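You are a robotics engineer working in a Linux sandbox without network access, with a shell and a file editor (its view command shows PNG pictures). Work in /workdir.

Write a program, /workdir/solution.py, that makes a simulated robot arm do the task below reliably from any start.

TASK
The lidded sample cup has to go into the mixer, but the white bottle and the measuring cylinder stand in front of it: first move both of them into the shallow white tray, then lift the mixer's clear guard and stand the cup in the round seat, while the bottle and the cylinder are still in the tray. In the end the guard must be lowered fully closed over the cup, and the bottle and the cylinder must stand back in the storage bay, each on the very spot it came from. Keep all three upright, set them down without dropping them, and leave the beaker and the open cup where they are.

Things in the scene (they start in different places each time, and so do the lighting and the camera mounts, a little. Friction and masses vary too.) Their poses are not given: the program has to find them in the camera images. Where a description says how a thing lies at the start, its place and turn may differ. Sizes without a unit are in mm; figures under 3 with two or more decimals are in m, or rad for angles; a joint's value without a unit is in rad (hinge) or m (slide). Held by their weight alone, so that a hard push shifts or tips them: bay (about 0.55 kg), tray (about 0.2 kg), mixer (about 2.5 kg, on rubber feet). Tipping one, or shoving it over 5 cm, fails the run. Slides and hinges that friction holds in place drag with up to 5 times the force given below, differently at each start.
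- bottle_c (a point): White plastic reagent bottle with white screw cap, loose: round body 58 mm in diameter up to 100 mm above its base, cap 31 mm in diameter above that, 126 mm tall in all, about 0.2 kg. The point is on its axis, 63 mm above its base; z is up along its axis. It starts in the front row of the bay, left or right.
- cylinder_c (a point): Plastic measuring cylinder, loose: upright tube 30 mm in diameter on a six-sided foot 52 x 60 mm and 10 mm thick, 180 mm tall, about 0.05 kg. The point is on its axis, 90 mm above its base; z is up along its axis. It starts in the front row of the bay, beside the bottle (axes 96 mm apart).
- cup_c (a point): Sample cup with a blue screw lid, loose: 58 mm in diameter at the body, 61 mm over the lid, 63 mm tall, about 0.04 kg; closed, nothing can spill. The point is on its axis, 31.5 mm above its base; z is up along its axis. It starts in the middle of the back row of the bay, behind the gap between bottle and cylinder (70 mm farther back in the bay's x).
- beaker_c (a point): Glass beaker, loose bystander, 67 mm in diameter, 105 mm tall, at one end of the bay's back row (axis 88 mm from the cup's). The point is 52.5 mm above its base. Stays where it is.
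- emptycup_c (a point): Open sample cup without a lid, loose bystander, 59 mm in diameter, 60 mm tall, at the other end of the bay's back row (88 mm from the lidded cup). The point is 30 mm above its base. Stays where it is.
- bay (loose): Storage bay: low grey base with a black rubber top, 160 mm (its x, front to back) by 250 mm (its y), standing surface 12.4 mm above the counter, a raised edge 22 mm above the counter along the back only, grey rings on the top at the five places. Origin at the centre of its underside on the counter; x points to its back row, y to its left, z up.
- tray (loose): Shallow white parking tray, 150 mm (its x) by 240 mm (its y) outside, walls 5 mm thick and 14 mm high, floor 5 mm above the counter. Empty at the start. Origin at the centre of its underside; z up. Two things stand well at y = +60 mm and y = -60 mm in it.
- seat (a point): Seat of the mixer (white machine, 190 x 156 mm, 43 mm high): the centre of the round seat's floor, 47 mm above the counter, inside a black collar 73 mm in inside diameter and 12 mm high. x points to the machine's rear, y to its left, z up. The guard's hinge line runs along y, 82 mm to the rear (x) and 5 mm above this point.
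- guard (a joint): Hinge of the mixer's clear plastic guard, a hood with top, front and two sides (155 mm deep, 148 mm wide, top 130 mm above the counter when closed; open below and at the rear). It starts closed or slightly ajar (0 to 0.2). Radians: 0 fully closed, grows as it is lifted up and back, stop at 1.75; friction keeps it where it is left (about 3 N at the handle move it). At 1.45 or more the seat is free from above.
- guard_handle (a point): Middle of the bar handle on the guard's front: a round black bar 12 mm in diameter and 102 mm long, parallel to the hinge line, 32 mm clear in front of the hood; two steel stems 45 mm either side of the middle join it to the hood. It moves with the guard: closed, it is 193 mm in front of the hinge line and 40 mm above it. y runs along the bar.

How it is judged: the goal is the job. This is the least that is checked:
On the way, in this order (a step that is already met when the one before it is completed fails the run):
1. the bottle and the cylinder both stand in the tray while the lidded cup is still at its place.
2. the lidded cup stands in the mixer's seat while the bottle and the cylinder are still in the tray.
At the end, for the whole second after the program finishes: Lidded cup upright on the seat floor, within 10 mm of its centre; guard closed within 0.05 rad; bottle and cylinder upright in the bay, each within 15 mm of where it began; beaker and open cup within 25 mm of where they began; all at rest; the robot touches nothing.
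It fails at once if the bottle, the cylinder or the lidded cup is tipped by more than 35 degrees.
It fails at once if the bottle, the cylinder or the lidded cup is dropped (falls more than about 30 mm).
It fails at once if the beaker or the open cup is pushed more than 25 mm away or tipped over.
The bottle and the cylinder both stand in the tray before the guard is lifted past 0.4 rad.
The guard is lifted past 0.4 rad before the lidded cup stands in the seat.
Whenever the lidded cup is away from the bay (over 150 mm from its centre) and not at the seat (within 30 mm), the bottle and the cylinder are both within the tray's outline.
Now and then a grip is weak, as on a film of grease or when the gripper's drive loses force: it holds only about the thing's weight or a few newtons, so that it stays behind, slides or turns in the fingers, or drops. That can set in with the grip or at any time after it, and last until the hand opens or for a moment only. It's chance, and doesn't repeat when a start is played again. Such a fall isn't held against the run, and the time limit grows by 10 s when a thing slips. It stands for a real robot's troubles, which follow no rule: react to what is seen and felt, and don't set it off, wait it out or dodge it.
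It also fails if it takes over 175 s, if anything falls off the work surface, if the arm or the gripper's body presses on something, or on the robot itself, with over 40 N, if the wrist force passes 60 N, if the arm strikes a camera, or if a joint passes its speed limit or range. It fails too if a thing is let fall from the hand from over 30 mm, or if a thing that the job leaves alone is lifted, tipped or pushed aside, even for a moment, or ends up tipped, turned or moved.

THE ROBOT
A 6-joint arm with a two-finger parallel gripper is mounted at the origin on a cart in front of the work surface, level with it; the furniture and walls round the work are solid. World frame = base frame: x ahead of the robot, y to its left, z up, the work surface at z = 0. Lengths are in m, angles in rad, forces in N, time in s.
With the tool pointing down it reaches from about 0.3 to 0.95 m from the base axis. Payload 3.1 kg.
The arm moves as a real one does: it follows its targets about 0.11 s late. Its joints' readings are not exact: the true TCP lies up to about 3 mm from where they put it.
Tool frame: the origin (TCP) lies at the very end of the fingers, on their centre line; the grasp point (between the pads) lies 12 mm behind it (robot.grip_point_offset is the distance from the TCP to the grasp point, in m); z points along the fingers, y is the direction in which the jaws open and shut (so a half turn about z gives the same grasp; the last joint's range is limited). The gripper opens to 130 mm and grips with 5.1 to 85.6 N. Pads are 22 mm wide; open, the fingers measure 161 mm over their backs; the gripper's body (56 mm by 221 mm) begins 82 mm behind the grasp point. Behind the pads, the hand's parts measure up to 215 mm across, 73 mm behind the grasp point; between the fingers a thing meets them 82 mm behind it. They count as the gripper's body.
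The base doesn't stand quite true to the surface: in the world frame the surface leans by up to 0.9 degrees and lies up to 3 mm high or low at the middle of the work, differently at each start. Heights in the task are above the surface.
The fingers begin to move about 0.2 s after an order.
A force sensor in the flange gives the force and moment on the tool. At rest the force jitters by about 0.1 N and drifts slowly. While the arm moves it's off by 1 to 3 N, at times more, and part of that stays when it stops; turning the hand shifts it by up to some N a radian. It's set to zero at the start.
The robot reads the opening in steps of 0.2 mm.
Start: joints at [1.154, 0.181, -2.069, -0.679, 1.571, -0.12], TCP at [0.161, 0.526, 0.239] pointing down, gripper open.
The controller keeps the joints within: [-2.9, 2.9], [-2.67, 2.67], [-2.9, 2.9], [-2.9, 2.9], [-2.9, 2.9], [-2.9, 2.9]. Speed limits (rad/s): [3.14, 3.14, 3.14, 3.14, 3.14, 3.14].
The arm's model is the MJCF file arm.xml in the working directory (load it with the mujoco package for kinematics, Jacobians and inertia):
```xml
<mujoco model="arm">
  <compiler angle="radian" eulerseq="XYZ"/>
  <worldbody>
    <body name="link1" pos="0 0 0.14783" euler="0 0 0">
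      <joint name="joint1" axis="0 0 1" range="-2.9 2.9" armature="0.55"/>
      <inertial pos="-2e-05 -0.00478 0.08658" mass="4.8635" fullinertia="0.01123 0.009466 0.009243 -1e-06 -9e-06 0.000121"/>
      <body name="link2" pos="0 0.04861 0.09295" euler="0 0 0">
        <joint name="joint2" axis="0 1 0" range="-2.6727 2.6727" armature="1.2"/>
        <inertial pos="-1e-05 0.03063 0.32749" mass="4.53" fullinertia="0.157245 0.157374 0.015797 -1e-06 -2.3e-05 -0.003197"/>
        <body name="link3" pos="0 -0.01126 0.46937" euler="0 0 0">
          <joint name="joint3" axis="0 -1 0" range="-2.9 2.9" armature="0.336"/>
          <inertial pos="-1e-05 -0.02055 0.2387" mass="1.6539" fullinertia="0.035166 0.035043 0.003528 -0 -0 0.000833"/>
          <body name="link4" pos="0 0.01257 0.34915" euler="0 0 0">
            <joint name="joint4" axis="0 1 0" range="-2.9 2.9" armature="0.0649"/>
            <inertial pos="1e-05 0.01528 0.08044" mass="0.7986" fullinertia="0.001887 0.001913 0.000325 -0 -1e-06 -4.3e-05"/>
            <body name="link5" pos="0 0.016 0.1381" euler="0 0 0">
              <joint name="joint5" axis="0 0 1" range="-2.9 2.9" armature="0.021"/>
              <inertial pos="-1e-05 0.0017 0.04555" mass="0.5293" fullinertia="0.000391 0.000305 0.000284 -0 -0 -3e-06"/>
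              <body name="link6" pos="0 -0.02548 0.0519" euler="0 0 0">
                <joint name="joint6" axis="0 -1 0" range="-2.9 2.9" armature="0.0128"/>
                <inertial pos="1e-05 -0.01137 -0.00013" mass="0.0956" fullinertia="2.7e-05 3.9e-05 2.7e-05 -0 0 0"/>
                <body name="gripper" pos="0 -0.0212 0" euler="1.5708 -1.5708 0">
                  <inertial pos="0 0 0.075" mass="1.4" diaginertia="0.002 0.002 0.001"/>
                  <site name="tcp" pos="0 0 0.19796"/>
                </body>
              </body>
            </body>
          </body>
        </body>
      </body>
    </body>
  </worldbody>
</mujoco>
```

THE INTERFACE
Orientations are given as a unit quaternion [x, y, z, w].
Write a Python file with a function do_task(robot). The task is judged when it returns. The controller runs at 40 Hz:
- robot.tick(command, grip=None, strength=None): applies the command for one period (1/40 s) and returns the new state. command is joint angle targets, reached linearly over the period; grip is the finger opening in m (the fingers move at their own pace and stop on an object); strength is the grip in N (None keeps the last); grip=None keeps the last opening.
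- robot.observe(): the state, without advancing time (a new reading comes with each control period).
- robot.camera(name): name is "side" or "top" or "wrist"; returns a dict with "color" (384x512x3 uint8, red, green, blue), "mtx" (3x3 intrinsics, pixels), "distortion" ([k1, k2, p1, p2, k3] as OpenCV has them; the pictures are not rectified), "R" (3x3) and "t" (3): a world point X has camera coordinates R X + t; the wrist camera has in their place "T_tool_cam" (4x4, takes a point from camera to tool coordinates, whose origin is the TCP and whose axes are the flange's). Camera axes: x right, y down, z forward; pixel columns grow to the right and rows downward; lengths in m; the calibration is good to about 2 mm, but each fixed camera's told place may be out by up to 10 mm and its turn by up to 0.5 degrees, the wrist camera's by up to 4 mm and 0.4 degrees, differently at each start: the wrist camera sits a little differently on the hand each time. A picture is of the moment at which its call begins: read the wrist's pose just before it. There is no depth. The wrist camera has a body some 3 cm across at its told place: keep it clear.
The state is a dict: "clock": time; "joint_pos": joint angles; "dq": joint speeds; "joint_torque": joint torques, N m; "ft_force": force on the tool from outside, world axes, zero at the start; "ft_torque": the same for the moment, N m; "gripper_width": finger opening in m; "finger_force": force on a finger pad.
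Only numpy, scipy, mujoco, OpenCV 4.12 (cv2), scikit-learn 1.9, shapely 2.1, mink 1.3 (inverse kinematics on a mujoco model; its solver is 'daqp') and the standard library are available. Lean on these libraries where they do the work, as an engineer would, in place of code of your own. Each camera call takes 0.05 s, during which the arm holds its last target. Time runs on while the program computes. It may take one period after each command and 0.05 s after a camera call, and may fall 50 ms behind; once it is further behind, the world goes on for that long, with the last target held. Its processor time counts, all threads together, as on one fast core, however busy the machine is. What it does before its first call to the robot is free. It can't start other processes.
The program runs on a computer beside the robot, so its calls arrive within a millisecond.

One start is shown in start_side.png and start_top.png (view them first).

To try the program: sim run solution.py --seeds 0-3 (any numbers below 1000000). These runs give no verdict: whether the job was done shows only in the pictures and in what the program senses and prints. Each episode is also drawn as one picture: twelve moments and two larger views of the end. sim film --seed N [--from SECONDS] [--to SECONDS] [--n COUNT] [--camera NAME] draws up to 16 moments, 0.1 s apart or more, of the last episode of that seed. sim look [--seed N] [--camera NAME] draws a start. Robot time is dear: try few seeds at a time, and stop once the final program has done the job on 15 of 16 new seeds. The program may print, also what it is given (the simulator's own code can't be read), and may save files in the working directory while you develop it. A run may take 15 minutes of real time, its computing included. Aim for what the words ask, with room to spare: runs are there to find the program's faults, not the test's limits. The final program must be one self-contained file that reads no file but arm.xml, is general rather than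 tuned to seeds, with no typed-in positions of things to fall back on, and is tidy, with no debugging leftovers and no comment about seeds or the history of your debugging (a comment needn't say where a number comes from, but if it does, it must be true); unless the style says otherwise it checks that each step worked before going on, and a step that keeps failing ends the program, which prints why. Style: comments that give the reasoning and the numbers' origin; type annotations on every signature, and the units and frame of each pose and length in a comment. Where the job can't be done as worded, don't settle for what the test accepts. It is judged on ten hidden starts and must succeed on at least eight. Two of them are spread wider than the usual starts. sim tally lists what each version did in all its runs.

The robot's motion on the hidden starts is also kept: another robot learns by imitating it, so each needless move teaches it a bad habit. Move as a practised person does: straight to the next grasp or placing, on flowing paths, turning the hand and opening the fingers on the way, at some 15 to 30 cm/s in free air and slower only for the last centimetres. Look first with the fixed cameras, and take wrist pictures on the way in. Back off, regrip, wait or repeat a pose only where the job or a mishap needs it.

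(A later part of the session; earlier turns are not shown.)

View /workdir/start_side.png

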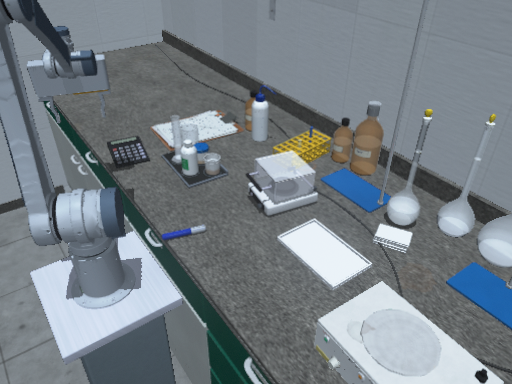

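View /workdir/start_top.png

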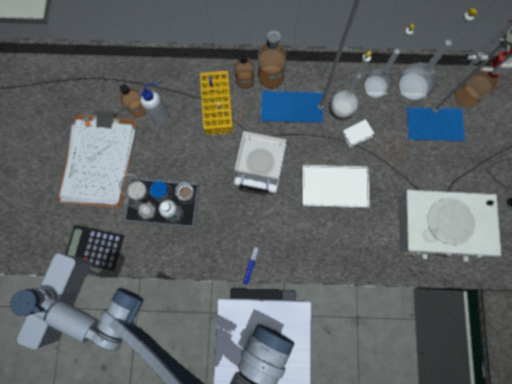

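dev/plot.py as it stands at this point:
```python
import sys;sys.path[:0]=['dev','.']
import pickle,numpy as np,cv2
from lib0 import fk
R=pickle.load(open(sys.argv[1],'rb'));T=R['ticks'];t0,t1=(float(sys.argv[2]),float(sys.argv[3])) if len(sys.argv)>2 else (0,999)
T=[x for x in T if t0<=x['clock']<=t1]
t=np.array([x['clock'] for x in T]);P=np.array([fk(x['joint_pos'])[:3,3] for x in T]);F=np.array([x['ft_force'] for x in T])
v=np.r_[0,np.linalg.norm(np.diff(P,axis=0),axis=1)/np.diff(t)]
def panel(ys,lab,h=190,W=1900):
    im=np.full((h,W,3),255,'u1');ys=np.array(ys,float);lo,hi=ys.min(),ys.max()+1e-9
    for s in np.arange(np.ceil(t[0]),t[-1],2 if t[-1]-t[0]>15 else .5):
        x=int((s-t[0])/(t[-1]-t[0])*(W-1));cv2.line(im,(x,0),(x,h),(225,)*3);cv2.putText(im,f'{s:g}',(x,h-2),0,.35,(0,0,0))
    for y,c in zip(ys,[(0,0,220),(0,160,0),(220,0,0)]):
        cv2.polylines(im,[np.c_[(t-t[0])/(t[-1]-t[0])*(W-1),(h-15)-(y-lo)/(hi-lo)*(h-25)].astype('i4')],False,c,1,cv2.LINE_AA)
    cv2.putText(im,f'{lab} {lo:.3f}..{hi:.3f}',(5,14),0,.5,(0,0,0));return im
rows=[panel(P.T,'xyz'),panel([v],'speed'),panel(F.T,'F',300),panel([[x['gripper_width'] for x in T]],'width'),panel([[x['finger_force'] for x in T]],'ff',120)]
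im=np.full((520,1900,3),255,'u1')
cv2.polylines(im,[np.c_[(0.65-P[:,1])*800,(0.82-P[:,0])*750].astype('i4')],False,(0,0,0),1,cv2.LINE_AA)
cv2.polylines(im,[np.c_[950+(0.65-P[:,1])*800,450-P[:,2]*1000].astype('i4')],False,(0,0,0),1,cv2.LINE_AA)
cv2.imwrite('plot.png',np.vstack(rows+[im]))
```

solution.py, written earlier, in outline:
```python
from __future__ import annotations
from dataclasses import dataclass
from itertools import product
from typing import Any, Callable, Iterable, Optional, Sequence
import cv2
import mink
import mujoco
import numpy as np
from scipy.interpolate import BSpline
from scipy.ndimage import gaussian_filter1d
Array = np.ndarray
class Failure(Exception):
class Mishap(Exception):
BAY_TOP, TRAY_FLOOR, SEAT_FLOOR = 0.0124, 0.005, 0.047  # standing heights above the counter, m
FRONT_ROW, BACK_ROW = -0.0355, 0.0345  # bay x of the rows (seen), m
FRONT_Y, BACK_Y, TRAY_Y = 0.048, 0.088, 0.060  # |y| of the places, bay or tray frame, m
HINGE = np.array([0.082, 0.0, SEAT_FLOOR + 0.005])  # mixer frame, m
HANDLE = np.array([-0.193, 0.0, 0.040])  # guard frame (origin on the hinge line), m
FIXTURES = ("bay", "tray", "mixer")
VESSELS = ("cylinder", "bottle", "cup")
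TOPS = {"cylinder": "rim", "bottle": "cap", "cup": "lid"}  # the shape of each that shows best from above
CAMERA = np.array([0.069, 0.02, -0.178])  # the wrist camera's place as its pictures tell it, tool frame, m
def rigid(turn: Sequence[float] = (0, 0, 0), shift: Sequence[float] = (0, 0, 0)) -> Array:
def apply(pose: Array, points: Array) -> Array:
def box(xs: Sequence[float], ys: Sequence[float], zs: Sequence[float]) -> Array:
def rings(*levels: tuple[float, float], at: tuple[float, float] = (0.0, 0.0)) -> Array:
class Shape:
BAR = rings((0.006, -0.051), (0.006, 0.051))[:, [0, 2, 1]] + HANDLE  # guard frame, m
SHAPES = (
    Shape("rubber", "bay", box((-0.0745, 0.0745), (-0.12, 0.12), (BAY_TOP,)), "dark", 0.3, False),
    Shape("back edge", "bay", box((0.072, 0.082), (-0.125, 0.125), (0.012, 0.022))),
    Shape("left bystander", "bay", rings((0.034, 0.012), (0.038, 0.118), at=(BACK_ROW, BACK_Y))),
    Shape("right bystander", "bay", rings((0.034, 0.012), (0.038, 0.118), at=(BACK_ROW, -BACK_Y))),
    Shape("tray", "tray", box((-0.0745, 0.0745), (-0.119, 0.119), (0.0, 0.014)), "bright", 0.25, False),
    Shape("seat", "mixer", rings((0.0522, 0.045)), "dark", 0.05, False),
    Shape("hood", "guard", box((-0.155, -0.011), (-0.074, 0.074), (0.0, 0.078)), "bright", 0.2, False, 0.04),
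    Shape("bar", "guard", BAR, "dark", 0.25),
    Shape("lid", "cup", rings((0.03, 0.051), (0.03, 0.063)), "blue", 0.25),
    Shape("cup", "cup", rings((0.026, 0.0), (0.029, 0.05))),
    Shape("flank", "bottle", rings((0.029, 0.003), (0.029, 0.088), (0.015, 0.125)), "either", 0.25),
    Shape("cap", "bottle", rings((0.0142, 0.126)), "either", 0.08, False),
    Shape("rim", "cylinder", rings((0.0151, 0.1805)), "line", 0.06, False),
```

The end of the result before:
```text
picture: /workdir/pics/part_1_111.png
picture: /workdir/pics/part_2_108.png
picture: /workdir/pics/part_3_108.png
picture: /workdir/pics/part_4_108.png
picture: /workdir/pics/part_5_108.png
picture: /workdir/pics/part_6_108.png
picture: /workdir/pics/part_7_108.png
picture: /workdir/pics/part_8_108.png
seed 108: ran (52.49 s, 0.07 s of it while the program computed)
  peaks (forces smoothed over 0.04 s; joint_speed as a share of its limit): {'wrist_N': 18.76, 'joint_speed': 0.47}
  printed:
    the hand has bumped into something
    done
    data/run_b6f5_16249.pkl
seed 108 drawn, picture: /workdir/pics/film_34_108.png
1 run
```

```bash
cd /workdir && python dev/plot.py data/run_b6f5_16249.pkl; python - <<'E'
import pickle,numpy as np,mujoco
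R=pickle.load(open('data/run_b6f5_16249.pkl','rb')); T=R['ticks']
m=mujoco.MjModel.from_xml_path('arm.xml'); d=mujoco.MjData(m)
F=np.array([t['ft_force'] for t in T])
for k in range(14,len(T)):
    p=np.linalg.norm(F[k-1:k+1]-np.median(F[k-13:k-3],0),axis=1).min()
    if p>9:
        d.qpos[:]=T[k]['joint_pos']; mujoco.mj_forward(m,d)
        print('%.2f'%T[k]['clock'],round(p,1),F[k].round(1),d.site_xpos[0].round(3),round(T[k]['gripper_width'],4),T[k]['grip'])
E
```

View /workdir/pics/part_1_111.png

View /workdir/plot.png

```text
9.49 9.5 [-3.8 -2.8 12.1] [0.428 0.376 0.162] 0.03 0.0
9.52 13.0 [-2.9 -2.2 12.2] [0.429 0.376 0.162] 0.03 0.0
9.54 10.5 [-1.5 -1.2 10. ] [0.429 0.376 0.162] 0.03 0.058
9.57 9.1 [-2.2 -1.7  8.4] [0.429 0.376 0.162] 0.03 0.058
13.49 18.7 [-5.3  3.5 18.4] [ 0.44  -0.279  0.114] 0.0306 0.0
13.57 18.3 [-5.9  5.5 16.3] [ 0.44  -0.279  0.114] 0.0306 0.0
13.59 17.8 [-6.   3.9 16.4] [ 0.44  -0.279  0.114] 0.0306 0.0
13.62 17.6 [-5.6  4.2 16.5] [ 0.44  -0.279  0.114] 0.0306 0.0
13.64 17.5 [-5.4  4.8 16.3] [ 0.44  -0.279  0.114] 0.0306 0.0
13.67 14.0 [-5.1  4.  15.2] [ 0.44  -0.279  0.114] 0.0306 0.0
13.74 13.6 [ 1.7 -1.3 -2.3] [ 0.439 -0.278  0.114] 0.0306 0.0
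13.77 20.0 [ 0.1 -0.5 -3.5] [ 0.439 -0.277  0.114] 0.0306 0.0
13.79 18.0 [-2.4  1.5 -1.8] [ 0.438 -0.277  0.115] 0.0306 0.0
13.82 18.0 [ 2.5 -1.5  0.4] [ 0.438 -0.277  0.115] 0.0306 0.0
13.84 18.0 [-0.5  0.7 -2. ] [ 0.438 -0.277  0.115] 0.0306 0.0
13.87 18.6 [-0.8  0.4 -3.4] [ 0.438 -0.277  0.114] 0.0306 0.0
13.89 16.0 [ 0.9 -0.7 -2.2] [ 0.438 -0.277  0.114] 0.0306 0.0
17.24 11.4 [-3.5 -2.1  8.8] [0.447 0.259 0.11 ] 0.0306 0.0
17.27 10.7 [-3.4 -0.6  8.2] [0.447 0.259 0.11 ] 0.0306 0.054
17.29 9.2 [-3.2 -1.8  6.6] [0.447 0.259 0.11 ] 0.0306 0.054
20.42 11.3 [ 4.8 -1.  -8.4] [ 0.513 -0.091  0.085] 0.0113 0.0
20.44 11.7 [ 4.  -0.3 -8.4] [ 0.513 -0.091  0.086] 0.0113 0.0
20.47 11.1 [ 2.8 -0.2 -8.2] [ 0.513 -0.091  0.088] 0.0113 0.0
20.49 10.7 [ 2.  -0.1 -8.2] [ 0.514 -0.091  0.09 ] 0.0113 0.0
20.52 9.9 [ 0.5 -0.1 -7.9] [ 0.514 -0.091  0.092] 0.0113 0.0
20.54 9.7 [-0.5  0.2 -7.9] [ 0.515 -0.091  0.094] 0.0113 0.0
20.67 9.3 [-8.4 -0.  -3.9] [ 0.52  -0.091  0.111] 0.0113 0.0
20.69 10.5 [-10.    1.   -3.2] [ 0.521 -0.091  0.114] 0.0113 0.0
20.72 12.2 [-10.7   1.4  -2.1] [ 0.523 -0.091  0.118] 0.0113 0.0
20.74 12.3 [-12.4   1.5  -1.1] [ 0.524 -0.091  0.122] 0.0113 0.0
20.77 13.1 [-13.3   1.7  -1.1] [ 0.526 -0.091  0.125] 0.0113 0.0
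20.79 12.6 [-13.9   2.5  -0.7] [ 0.528 -0.091  0.129] 0.0113 0.0
20.82 11.4 [-13.6   1.3  -0.3] [ 0.529 -0.091  0.133] 0.0113 0.0
21.34 15.8 [  0.4  -0.7 -11.5] [ 0.587 -0.09   0.202] 0.0113 0.0
21.37 16.4 [ -0.8  -0.2 -11.1] [ 0.59  -0.09   0.205] 0.0113 0.0
21.39 13.0 [-2.9 -1.  -8.2] [ 0.594 -0.09   0.207] 0.0113 0.0
34.94 9.0 [-2.4  0.3 16. ] [ 0.51  -0.089  0.078] 0.0113 0.0
34.97 13.9 [-4.9  0.3 19.6] [ 0.51  -0.089  0.078] 0.0113 0.0
34.99 18.4 [-5.9  0.6 21.9] [ 0.51  -0.089  0.078] 0.0113 0.034
35.02 16.3 [-4.2  0.2 17.7] [ 0.51  -0.089  0.078] 0.0113 0.034
35.04 16.3 [-4.6  0.  18.9] [ 0.51  -0.089  0.078] 0.0113 0.034
35.07 15.3 [-3.6  0.2 16.8] [ 0.51  -0.089  0.078] 0.0113 0.034
35.09 13.9 [-2.8 -0.1 16. ] [ 0.51  -0.089  0.078] 0.0113 0.034
35.12 9.2 [-2.5 -0.4 15.8] [ 0.51  -0.089  0.078] 0.0113 0.034
35.22 14.6 [-1.5  1.6 -3.9] [ 0.508 -0.089  0.076] 0.0179 0.034
35.24 16.3 [-1.   1.1  0.3] [ 0.508 -0.089  0.075] 0.0234 0.034
35.32 16.3 [-0.3 -0.1  0.3] [ 0.508 -0.089  0.075] 0.0318 0.034
35.34 16.3 [-1.   0.   0.2] [ 0.508 -0.088  0.075] 0.0327 0.034
35.37 15.7 [-0.4  0.6  0.1] [ 0.508 -0.088  0.075] 0.0331 0.034
35.39 15.5 [-0.6 -0.2  0.3] [ 0.508 -0.088  0.075] 0.0336 0.034
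35.42 15.4 [-0.6  0.  -0.6] [ 0.508 -0.088  0.075] 0.0338 0.034
35.44 9.9 [-0.9  0.  -1.1] [ 0.507 -0.088  0.075] 0.0338 0.034
41.52 12.3 [-9.5  6.1 20.7] [ 0.44  -0.277  0.114] 0.0306 0.0
41.54 19.4 [-6.8  4.5 15.6] [ 0.44  -0.278  0.114] 0.0306 0.054
41.57 15.2 [-4.3  4.  12.1] [ 0.44  -0.277  0.114] 0.0306 0.054
```

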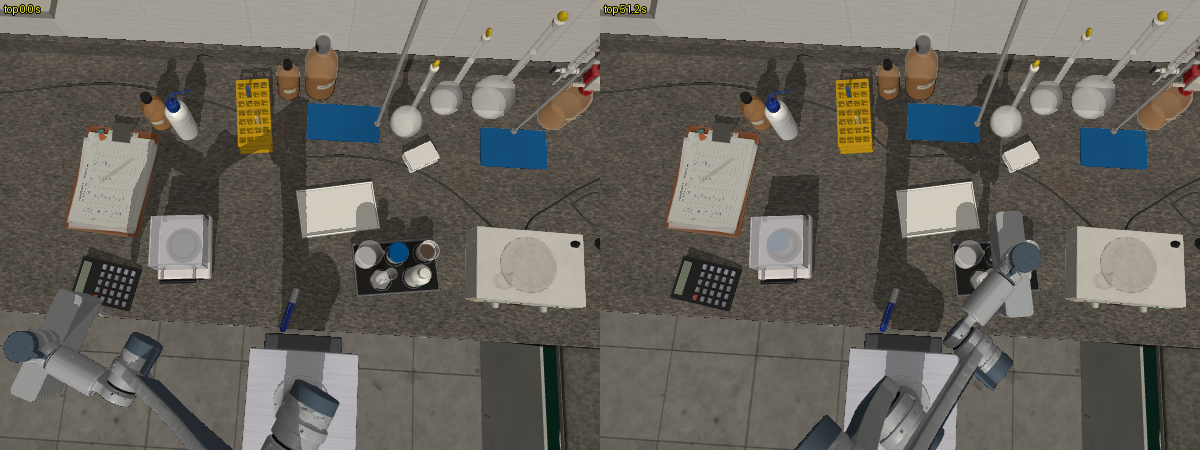

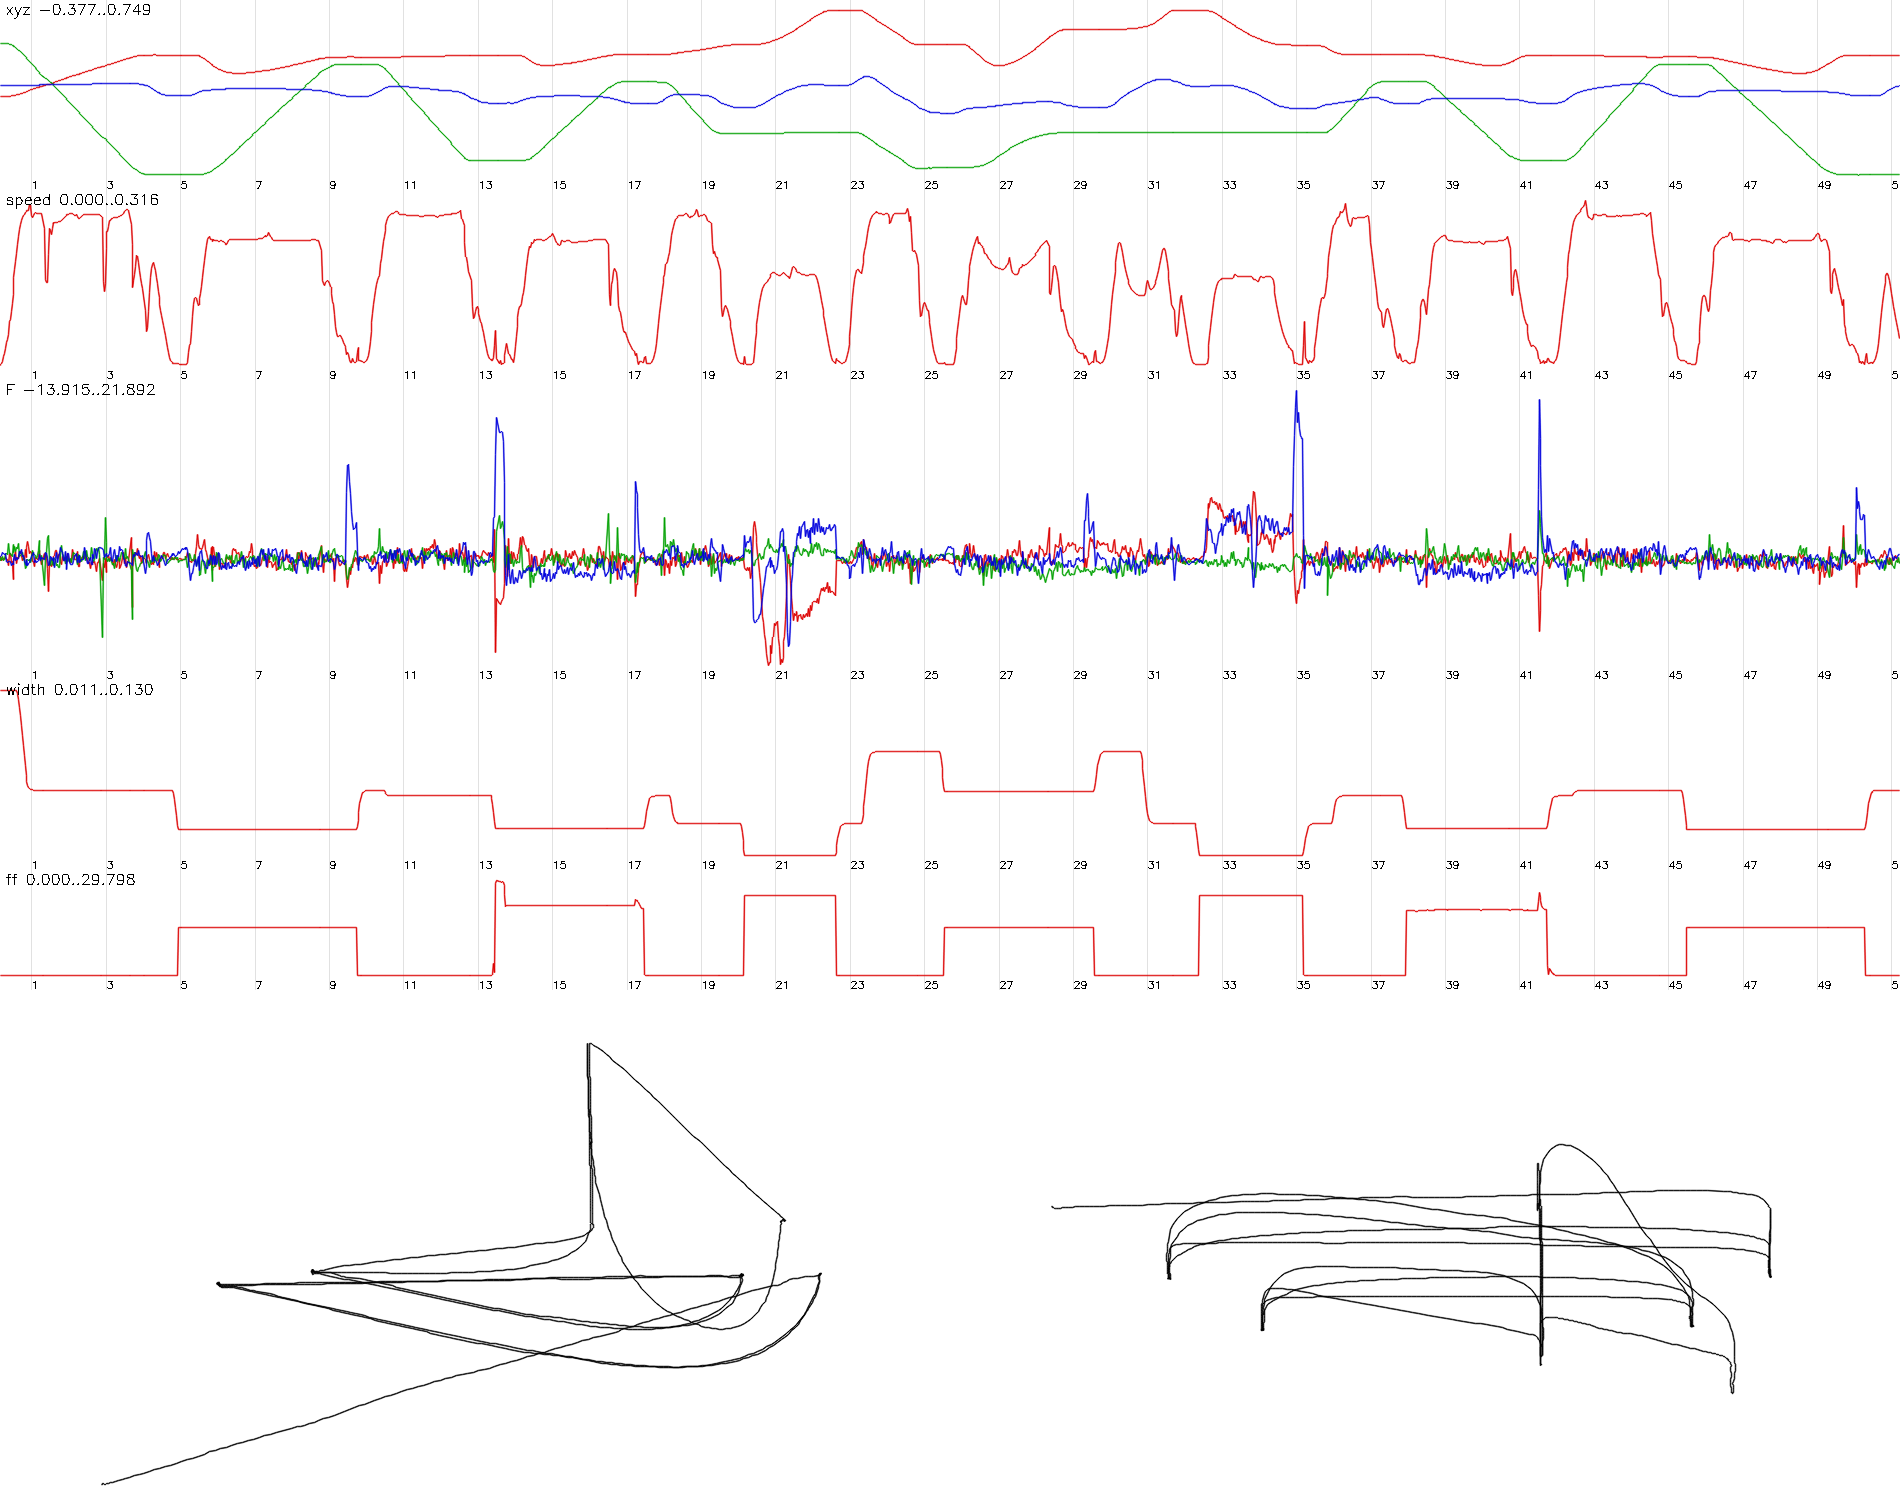

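```bash
cd /workdir && sim film --seed 111 --n 2 --from 0 --to 46.5 --camera top; python - <<'E'
import pickle,numpy as np,mujoco,sys
sys.path.insert(0,'.'); import solution as S
R=pickle.load(open('data/run_b6f5_16249.pkl','rb')); T=R['ticks']
m=mujoco.MjModel.from_xml_path('arm.xml'); d=mujoco.MjData(m)
def tcp(q): d.qpos[:]=q; mujoco.mj_forward(m,d); return d.site_xpos[0].copy()
for t in T:
    if 13.0<t['clock']<13.6 or 41.3<t['clock']<41.75: print('%.2f'%t['clock'],np.round(t['ft_force'],1),(tcp(t['joint_pos'])*1000).round(1),(tcp(t['cmd'])*1000).round(1),round(t['gripper_width'],4),round(t['finger_force'],1))
sc=S.Scene()
for x in R['fits']:
    if x['tool'] is None: continue
    sc.mean=x['state']; sc.held=x['held']
    print('%.1f'%R['shots'][x['shot']][1],x['bodies'],'ctr',(sc['counter']*1000).round(1),'bay',(sc['bay'][3]*1000).round(1),'bot',(sc.pose('bottle')[:3,3]*1000).round(1),'wr',(sc['wrist']*1000).round(1),x['matched'])
E
```

```text
picture: /workdir/pics/part_9_111.png
13.02 [ 0.4 -1.1 -0.7] [ 441.1 -278.1  127.5] [ 439.2 -278.4  116.3] 0.054 0.0
13.04 [-0.1 -1.  -0.6] [ 441.2 -277.8  125.3] [ 439.2 -278.3  115. ] 0.054 0.0
13.07 [ 0.2 -0.3 -0.6] [ 441.4 -277.4  123.2] [ 439.2 -278.3  114. ] 0.054 0.0
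13.09 [ 0.3  0.2 -0.3] [ 441.8 -276.8  121.3] [ 439.2 -278.3  113.3] 0.054 0.0
13.12 [ 0.8 -0.1 -0.5] [ 442.1 -276.5  119.6] [ 439.2 -278.3  112.9] 0.054 0.0
13.14 [ 1.  -0.4 -0.7] [ 441.8 -276.7  118.1] [ 439.2 -278.3  112.6] 0.054 0.0
13.17 [ 0.8 -0.1 -0.4] [ 441.5 -276.7  116.9] [ 439.2 -278.3  112.6] 0.054 0.0
13.19 [ 0.7 -0.9 -0.4] [ 441.3 -276.8  115.9] [ 439.2 -278.3  112.6] 0.054 0.0
13.22 [ 0.4 -0.5 -0.3] [ 441.2 -276.9  115.1] [ 439.2 -278.3  112.6] 0.054 0.0
13.24 [ 0.4 -0.5 -0.6] [ 441.  -277.   114.6] [ 439.2 -278.3  112.6] 0.054 0.0
13.27 [ 0.7 -0.5 -0.5] [ 440.9 -277.1  114.3] [ 439.2 -278.3  112.6] 0.054 0.0
13.29 [ 0.5 -0.6  0.6] [ 440.8 -277.3  114. ] [ 439.2 -278.3  112.6] 0.054 0.0
13.32 [ 0.1 -0.2  0.7] [ 440.6 -277.4  113.9] [ 439.2 -278.3  112.6] 0.054 0.0
13.34 [ 0.4 -0.3  0.4] [ 440.5 -277.6  113.7] [ 439.2 -278.3  112.6] 0.054 0.0
13.37 [ 0.4 -0.1  0.2] [ 440.4 -277.7  113.6] [ 439.2 -278.3  112.6] 0.0518 0.0
13.39 [ 0.6 -0.3  0.4] [ 440.2 -277.8  113.5] [ 439.2 -278.3  112.6] 0.0474 0.0
13.42 [-0.5 -1.6  5.2] [ 440.6 -277.8  113.6] [ 439.2 -278.3  112.6] 0.0418 3.6
13.44 [ 3.7 -1.8  5.4] [ 441.  -278.4  114.2] [ 439.2 -278.3  112.6] 0.0354 0.8
13.47 [-12.3  -1.5  13.6] [ 439.6 -279.2  113.9] [ 439.2 -278.3  112.6] 0.0306 28.6
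13.49 [-5.3  3.5 18.4] [ 439.6 -279.5  114. ] [ 439.2 -278.3  112.6] 0.0306 29.8
13.57 [-5.9  5.5 16.3] [ 439.7 -279.2  114. ] [ 439.2 -278.3  112.7] 0.0306 29.3
13.59 [-6.   3.9 16.4] [ 439.6 -279.4  114. ] [ 439.2 -278.3  112.9] 0.0306 29.3
41.32 [ 0.1 -0.8 -0.8] [ 440.3 -276.3  118.5] [ 439.  -276.6  114.2] 0.0306 20.3
41.34 [-0.1 -0.6 -1.1] [ 440.2 -276.5  117.6] [ 439.  -276.6  113.6] 0.0306 20.3
41.37 [ 0.  -0.6 -1.5] [ 440.1 -276.6  116.7] [ 439.  -276.6  113.1] 0.0306 20.3
41.39 [ 0.  -0.9 -2. ] [ 439.8 -276.7  115.9] [ 439.  -276.6  112.6] 0.0306 20.3
41.42 [ 0.1 -0.5 -2.2] [ 439.6 -276.9  115.1] [ 439.1 -276.6  112.1] 0.0306 20.3
41.44 [-0.  -0.2 -1.8] [ 439.4 -277.   114.4] [ 439.1 -276.6  111.5] 0.0306 20.3
41.47 [-0.4 -0.1 -1.8] [ 439.3 -277.   113.7] [ 439.1 -276.6  111. ] 0.0306 20.4
41.49 [-4.8  3.   9. ] [ 439.5 -277.3  113.6] [ 439.1 -276.6  110.5] 0.0306 23.0
41.52 [-9.5  6.1 20.7] [ 439.6 -277.5  113.6] [ 439.1 -276.6  114.1] 0.0306 26.0
41.54 [-6.8  4.5 15.6] [ 439.7 -277.6  113.6] [ 439.1 -276.6  114.1] 0.0306 24.4
41.57 [-4.3  4.  12.1] [ 439.8 -277.5  113.6] [ 439.1 -276.6  114.1] 0.0306 23.5
41.59 [-3.4  2.3  5.4] [ 439.7 -277.4  113.6] [ 439.1 -276.6  114.1] 0.0306 21.9
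41.62 [-1.   0.6  2.7] [ 439.7 -277.3  113.6] [ 439.1 -276.6  114.1] 0.0306 21.2
41.64 [-0.8  0.6  1.7] [ 439.6 -277.1  113.6] [ 439.1 -276.6  114.1] 0.0306 20.7
41.67 [ 0.  -0.4  0.8] [ 439.6 -277.   113.6] [ 439.1 -276.6  114.1] 0.0306 20.5
41.69 [ 0.3 -0.3  1.2] [ 439.6 -276.9  113.6] [ 439.1 -276.6  114.1] 0.0306 20.4
41.72 [ 0.7 -0.7  0.7] [ 439.5 -276.8  113.5] [ 439.1 -276.6  114.1] 0.0306 20.4
41.74 [-0.6  0.4  2.9] [ 439.3 -276.7  113.4] [ 439.1 -276.6  114.1] 0.0327 2.9
1.3 ('tray',) ctr [-0.7  2.2  3.3] bay -0.1 bot [ 445.8 -279.5   10.6] wr [-0.7  0.4  0.5 -0.3  0.9 -0.7] {'tray': (48, 55)}
2.8 ('bay', 'cylinder', 'bottle', 'cup') ctr [-0.7  2.2  3.3] bay -0.1 bot [ 445.8 -279.5   10.6] wr [-0.7  0.4  0.5 -0.3  0.9 -0.7] {}
2.8 ('mixer', 'guard') ctr [ 0.3  9.8 -2.4] bay -0.1 bot [ 445.8 -278.3   12.7] wr [-0.4 -1.5  0.5 -0.3  0.9  0.1] {'seat': (53, 59), 'hood': (12, 15), 'bar': (64, 64)}
3.6 ('bay', 'cylinder', 'bottle', 'cup') ctr [-0.9 14.2  2.3] bay -0.5 bot [ 440.3 -275.8    9.5] wr [-0.  -3.1  0.5 -0.2  1.2 -0.8] {'rubber': (26, 27), 'lid': (59, 59), 'flank': (52, 64), 'cap': (64, 64), 'rim': (13, 13)}
3.6 ('mixer', 'guard') ctr [-0.9 14.3  2.3] bay -0.5 bot [ 440.  -276.     9.5] wr [ 0.3 -4.   3.1 -0.3  1.4 -0.7] {'seat': (19, 20), 'bar': (6, 8)}
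4.0 ('bay', 'cylinder', 'bottle', 'cup') ctr [-1.  13.7  3. ] bay -0.6 bot [ 440.3 -277.     9.1] wr [ 0.4 -4.1  3.3 -0.3  1.3 -0.7] {'rubber': (20, 20), 'lid': (64, 64), 'flank': (60, 64), 'cap': (64, 64), 'rim': (64, 64)}
5.0 ('cylinder',) ctr [-2.8 14.2  3.8] bay -0.6 bot [ 440.7 -277.1    6.9] wr [ 1.4 -3.   3.4 -0.3  1.2  1.6] {'rim': (63, 64)}
8.7 ('cylinder',) ctr [-2.8 14.2  3.7] bay -0.6 bot [ 440.7 -277.1    6.9] wr [ 1.2 -3.1  3.4 -0.3  1.2  1.6] {'rim': (64, 64)}
8.7 ('tray',) ctr [-2.2 12.9  5.9] bay -0.7 bot [ 440.8 -278.3    6.9] wr [ 1.  -2.5  3.7 -0.4  2.2  2.1] {'tray': (50, 50)}
9.8 ('tray', 'cylinder') ctr [-1.5 12.3  8.5] bay -0.7 bot [ 440.8 -277.7    7. ] wr [ 2.4 -1.8  3.5 -0.5  2.3  2.1] {'tray': (33, 33), 'rim': (64, 64)}
12.7 ('bay', 'bottle', 'cup') ctr [-1.3 13.1  8.3] bay -0.4 bot [ 440.6 -277.4    7.6] wr [ 1.3 -2.1  2.7 -0.4  1.6  2. ] {'rubber': (17, 17), 'lid': (40, 40), 'flank': (46, 64), 'cap': (60, 64)}
12.7 ('mixer', 'guard') ctr [-1.3 13.1  8.3] bay -0.4 bot [ 440.6 -277.4    7.6] wr [ 1.3 -2.1  2.7 -0.4  1.6  2. ] {}
13.5 ('bottle',) ctr [-2.4 13.2  8.4] bay -0.4 bot [  0.   -0.  105.5] wr [ 1.5 -2.   2.8 -0.5  1.   3.1] {'cap': (63, 64)}
16.4 ('bottle',) ctr [-2.4 13.3  8.4] bay -0.4 bot [  0.    0.  105.4] wr [ 1.6 -2.   2.8 -0.5  1.   3.1] {'cap': (64, 64)}
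16.4 ('tray', 'cylinder') ctr [-2.3 12.7  8.4] bay -0.5 bot [  0.   -0.  105.5] wr [ 1.4 -2.7  3.8 -0.4  1.   3.1] {'tray': (33, 33)}
17.5 ('tray', 'cylinder', 'bottle') ctr [-2.2 14.4  8.6] bay -0.5 bot [446.7 259.3   3.7] wr [ 2.2 -2.9  4.  -0.3  1.1  3.1] {'tray': (32, 32), 'flank': (47, 50), 'cap': (62, 64)}
19.4 ('bay', 'cup') ctr [-2.2 14.4  8.6] bay -0.5 bot [446.7 259.3   3.7] wr [ 2.2 -2.9  4.  -0.3  1.1  3.1] {}
19.4 ('mixer', 'guard') ctr [-1.6 16.   8.3] bay -0.6 bot [446.9 259.4   4.2] wr [ 3.1 -1.7  5.2 -0.5  1.3  2.8] {'seat': (59, 64), 'hood': (23, 29), 'bar': (55, 58)}
22.7 ('mixer', 'guard') ctr [-1.5 14.6  8.3] bay -0.6 bot [446.8 259.4   4.4] wr [ 3.  -2.3  4.4 -0.4  1.4  2.6] {'seat': (64, 64), 'hood': (22, 22), 'bar': (46, 46)}
24.8 ('bay', 'cup') ctr [-1.6 15.   8.5] bay -0.6 bot [446.9 259.5   4.4] wr [ 3.2 -1.7  4.2 -0.5  1.4  2.6] {'rubber': (15, 15), 'lid': (54, 54)}
24.8 ('mixer', 'guard') ctr [-1.6 15.   8.5] bay -0.6 bot [446.9 259.5   4.4] wr [ 3.2 -1.7  4.2 -0.5  1.4  2.6] {}
25.6 ('cup',) ctr [-1.4 14.9  8.5] bay -0.6 bot [446.9 259.4   4.6] wr [ 3.2 -1.8  4.1 -0.5  1.4  2.4] {'lid': (39, 39)}
28.3 ('cup',) ctr [-1.2 14.8  8.5] bay -0.6 bot [446.8 259.5   4.7] wr [ 3.2 -1.9  4.1 -0.4  1.4  2.2] {'lid': (40, 40)}
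28.3 ('bay',) ctr [-1.4 14.9  8.5] bay -0.6 bot [446.9 259.4   4.6] wr [ 3.2 -1.8  4.1 -0.5  1.4  2.4] {}
28.3 ('mixer', 'guard') ctr [-1.3 15.   8.8] bay -0.5 bot [446.8 260.1   4.7] wr [ 3.7 -1.9  4.8 -0.4  0.9  2.2] {'seat': (18, 60)}
29.6 ('bay',) ctr [-1.4 14.9  8.5] bay -0.6 bot [446.9 259.4   4.6] wr [ 3.2 -1.8  4.1 -0.5  1.4  2.4] {}
29.6 ('mixer', 'guard', 'cup') ctr [-1.6 12.7  9.4] bay -0.2 bot [446.3 261.5   4.7] wr [ 4.6 -3.9  4.7 -0.1 -0.3  1.8] {'seat': (35, 36), 'lid': (47, 47)}
31.6 ('mixer', 'guard', 'cup') ctr [-1.7 12.4  9.5] bay -0.1 bot [446.3 261.5   4.7] wr [ 4.5 -4.2  4.8 -0.  -0.3  1.8] {'seat': (47, 47), 'hood': (20, 20), 'bar': (55, 56), 'lid': (61, 64)}
35.2 ('bay',) ctr [-1.7 12.4  9.5] bay -0.1 bot [446.3 261.5   4.7] wr [ 4.5 -4.2  4.8 -0.  -0.3  1.8] {}
35.2 ('mixer', 'guard') ctr [-1.5 12.8  9.3] bay -0.2 bot [446.3 261.6   4.8] wr [ 4.  -3.9  4.6 -0.1 -0.5  1.6] {'seat': (43, 48), 'hood': (10, 11), 'bar': (40, 44)}
37.2 ('tray', 'cylinder', 'bottle') ctr [-1.6 13.4  9. ] bay -0.2 bot [446.3 261.9   4.8] wr [ 3.6 -3.9  5.  -0.1 -0.6  1.6] {'tray': (37, 38), 'flank': (53, 63), 'cap': (59, 64), 'rim': (8, 8)}
38.0 ('bottle',) ctr [-1.7 13.4  9. ] bay -0.2 bot [ 1.200e+00 -1.000e-01  1.049e+02] wr [ 3.7 -3.9  5.  -0.1 -0.6  1.7] {'cap': (63, 64)}
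40.7 ('bottle',) ctr [-1.9 13.4  9.3] bay -0.1 bot [  1.4  -0.  104.5] wr [ 4.1 -3.9  5.  -0.1 -0.4  1.9] {'cap': (64, 64)}
40.7 ('bay',) ctr [-1.7 13.4  9. ] bay -0.2 bot [ 1.200e+00 -1.000e-01  1.049e+02] wr [ 3.7 -3.9  5.  -0.  -0.6  1.7] {'rubber': (10, 10)}
40.7 ('mixer', 'guard') ctr [-1.7 13.5  9.1] bay -0.1 bot [ 1.200e+00 -1.000e-01  1.049e+02] wr [ 3.9 -3.8  5.2 -0.1 -0.6  1.7] {'seat': (7, 9), 'bar': (11, 12)}
41.8 ('bay', 'bottle') ctr [-1.4 13.3  8.2] bay -0.6 bot [ 441.3 -274.1    9. ] wr [ 3.  -3.7  5.3 -0.1 -0.8  1.7] {'rubber': (14, 14), 'flank': (39, 51), 'cap': (62, 64)}
41.8 ('mixer', 'guard') ctr [-1.4 13.3  8.2] bay -0.6 bot [ 441.3 -274.1    9. ] wr [ 3.  -3.7  5.3 -0.1 -0.8  1.7] {}
44.7 ('tray', 'cylinder') ctr [-1.4 13.3  8.2] bay -0.6 bot [ 441.3 -274.1    9. ] wr [ 3.  -3.5  5.  -0.1 -0.8  1.7] {'tray': (41, 41), 'rim': (58, 64)}
45.5 ('cylinder',) ctr [-1.5 13.4  8.2] bay -0.6 bot [ 441.3 -274.1    8.9] wr [ 3.1 -3.5  5.  -0.1 -0.8  1.9] {'rim': (64, 64)}
49.2 ('cylinder',) ctr [-1.5 13.4  8.2] bay -0.6 bot [ 441.3 -274.1    8.8] wr [ 3.  -3.4  5.1 -0.1 -0.8  1.9] {'rim': (64, 64)}
49.2 ('bay', 'bottle') ctr [-1.7 13.9  8.9] bay -0.3 bot [ 441.  -274.5    8. ] wr [ 3.5 -3.2  5.  -0.2 -0.7  1.9] {'rubber': (22, 22), 'flank': (58, 64), 'cap': (64, 64)}
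50.4 ('bay', 'cylinder', 'bottle') ctr [-1.6 13.5  8.4] bay -0.5 bot [ 441.  -274.6    7.7] wr [ 3.4 -3.2  4.9 -0.2 -0.7  1.9] {'rubber': (13, 13), 'flank': (59, 64), 'cap': (61, 64), 'rim': (64, 64)}
```

View /workdir/pics/part_9_111.png

```bash
cd /workdir && python - <<'E'
import pickle,numpy as np,glob
for f in sorted(glob.glob('data/run_*.pkl')+glob.glob('data/old/run_*.pkl')):
    T=pickle.load(open(f,'rb'))['ticks']
    F=np.array([t['ft_force'] for t in T]); ff=np.array([t['finger_force'] for t in T]); out=[]
    if len(T)<100: continue
    for k in range(10,len(T)-4):
        if ff[k]>12 and ff[k-1]<=12 and T[k]['strength']==20: out.append((round(T[k]['clock'],1),round((F[k:k+3,2].mean()-F[k-10:k-5,2].mean()),1)))
    g=[k for k in range(len(T)) if T[k]['strength']==25 and ff[k]>20]
    print(f,out,'guard peak',np.linalg.norm(F[g],axis=1).max().round(1) if g else None, 'median',np.median(np.linalg.norm(F[g],axis=1)).round(1) if g else None)
E
```

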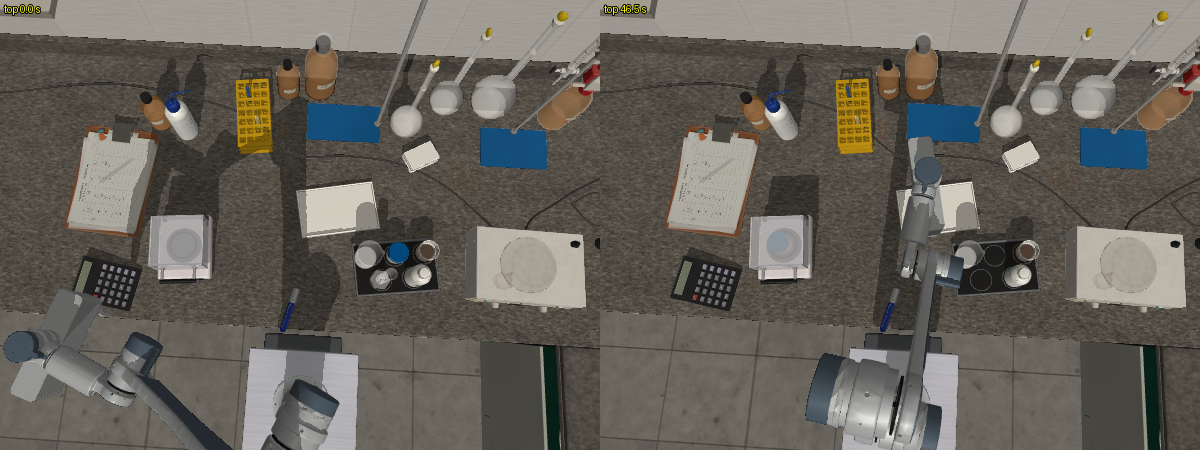

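```text
data/old/run_35c8_15165.pkl [] guard peak None median None
data/old/run_35c8_15432.pkl [(13.2, np.float64(0.2))] guard peak None median None
data/old/run_3a1d_14553.pkl [(4.0, np.float64(0.4)), (22.7, np.float64(1.2)), (41.8, np.float64(0.1))] guard peak 21.5 median 8.3
data/old/run_6c70_14553.pkl [(2.7, np.float64(-0.3)), (23.9, np.float64(1.3)), (46.3, np.float64(1.0))] guard peak 18.2 median 8.5
data/old/run_a18c_14537.pkl [(2.5, np.float64(-0.1)), (23.5, np.float64(1.9))] guard peak 17.6 median 7.5
data/old/run_a18c_15144.pkl [(12.4, np.float64(0.7)), (36.7, np.float64(0.0))] guard peak 20.9 median 7.5
data/old/run_a18c_15517.pkl [(14.8, np.float64(1.3)), (15.9, np.float64(-1.8)), (39.8, np.float64(-0.0))] guard peak 21.7 median 7.0
data/old/run_b0fc_15643.pkl [(13.6, np.float64(-0.8)), (47.4, np.float64(0.7))] guard peak 22.8 median 7.2
data/old/run_e603_14545.pkl [(3.7, np.float64(0.2)), (21.6, np.float64(1.6))] guard peak 21.7 median 9.2
data/old/run_e603_15147.pkl [(10.1, np.float64(0.4)), (36.5, np.float64(0.7))] guard peak 24.5 median 7.6
data/old/run_e749_14454.pkl [(4.2, np.float64(0.2)), (23.7, np.float64(1.4)), (42.8, np.float64(-0.2))] guard peak 16.7 median 6.2
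data/old/run_ef7e_15198.pkl [(9.5, np.float64(1.5)), (33.9, np.float64(1.6))] guard peak 22.0 median 6.1
data/old/run_fd45_14588.pkl [(4.5, np.float64(0.5)), (23.2, np.float64(1.7)), (42.9, np.float64(-0.1))] guard peak 16.1 median 7.2
data/run_1108_15748.pkl [(10.4, np.float64(0.6)), (36.6, np.float64(0.4))] guard peak 22.1 median 8.2
data/run_5c74_15741.pkl [(9.6, np.float64(1.8)), (34.3, np.float64(-0.2))] guard peak 20.5 median 8.2
data/run_6a10_15746.pkl [(11.9, np.float64(0.3)), (37.2, np.float64(1.2))] guard peak 20.5 median 5.7
data/run_b0fc_15751.pkl [(10.9, np.float64(-0.1)), (35.1, np.float64(0.7))] guard peak 22.0 median 7.1
data/run_b6f5_16249.pkl [(13.5, np.float64(16.1)), (37.9, np.float64(-0.3))] guard peak 22.7 median 7.1
```

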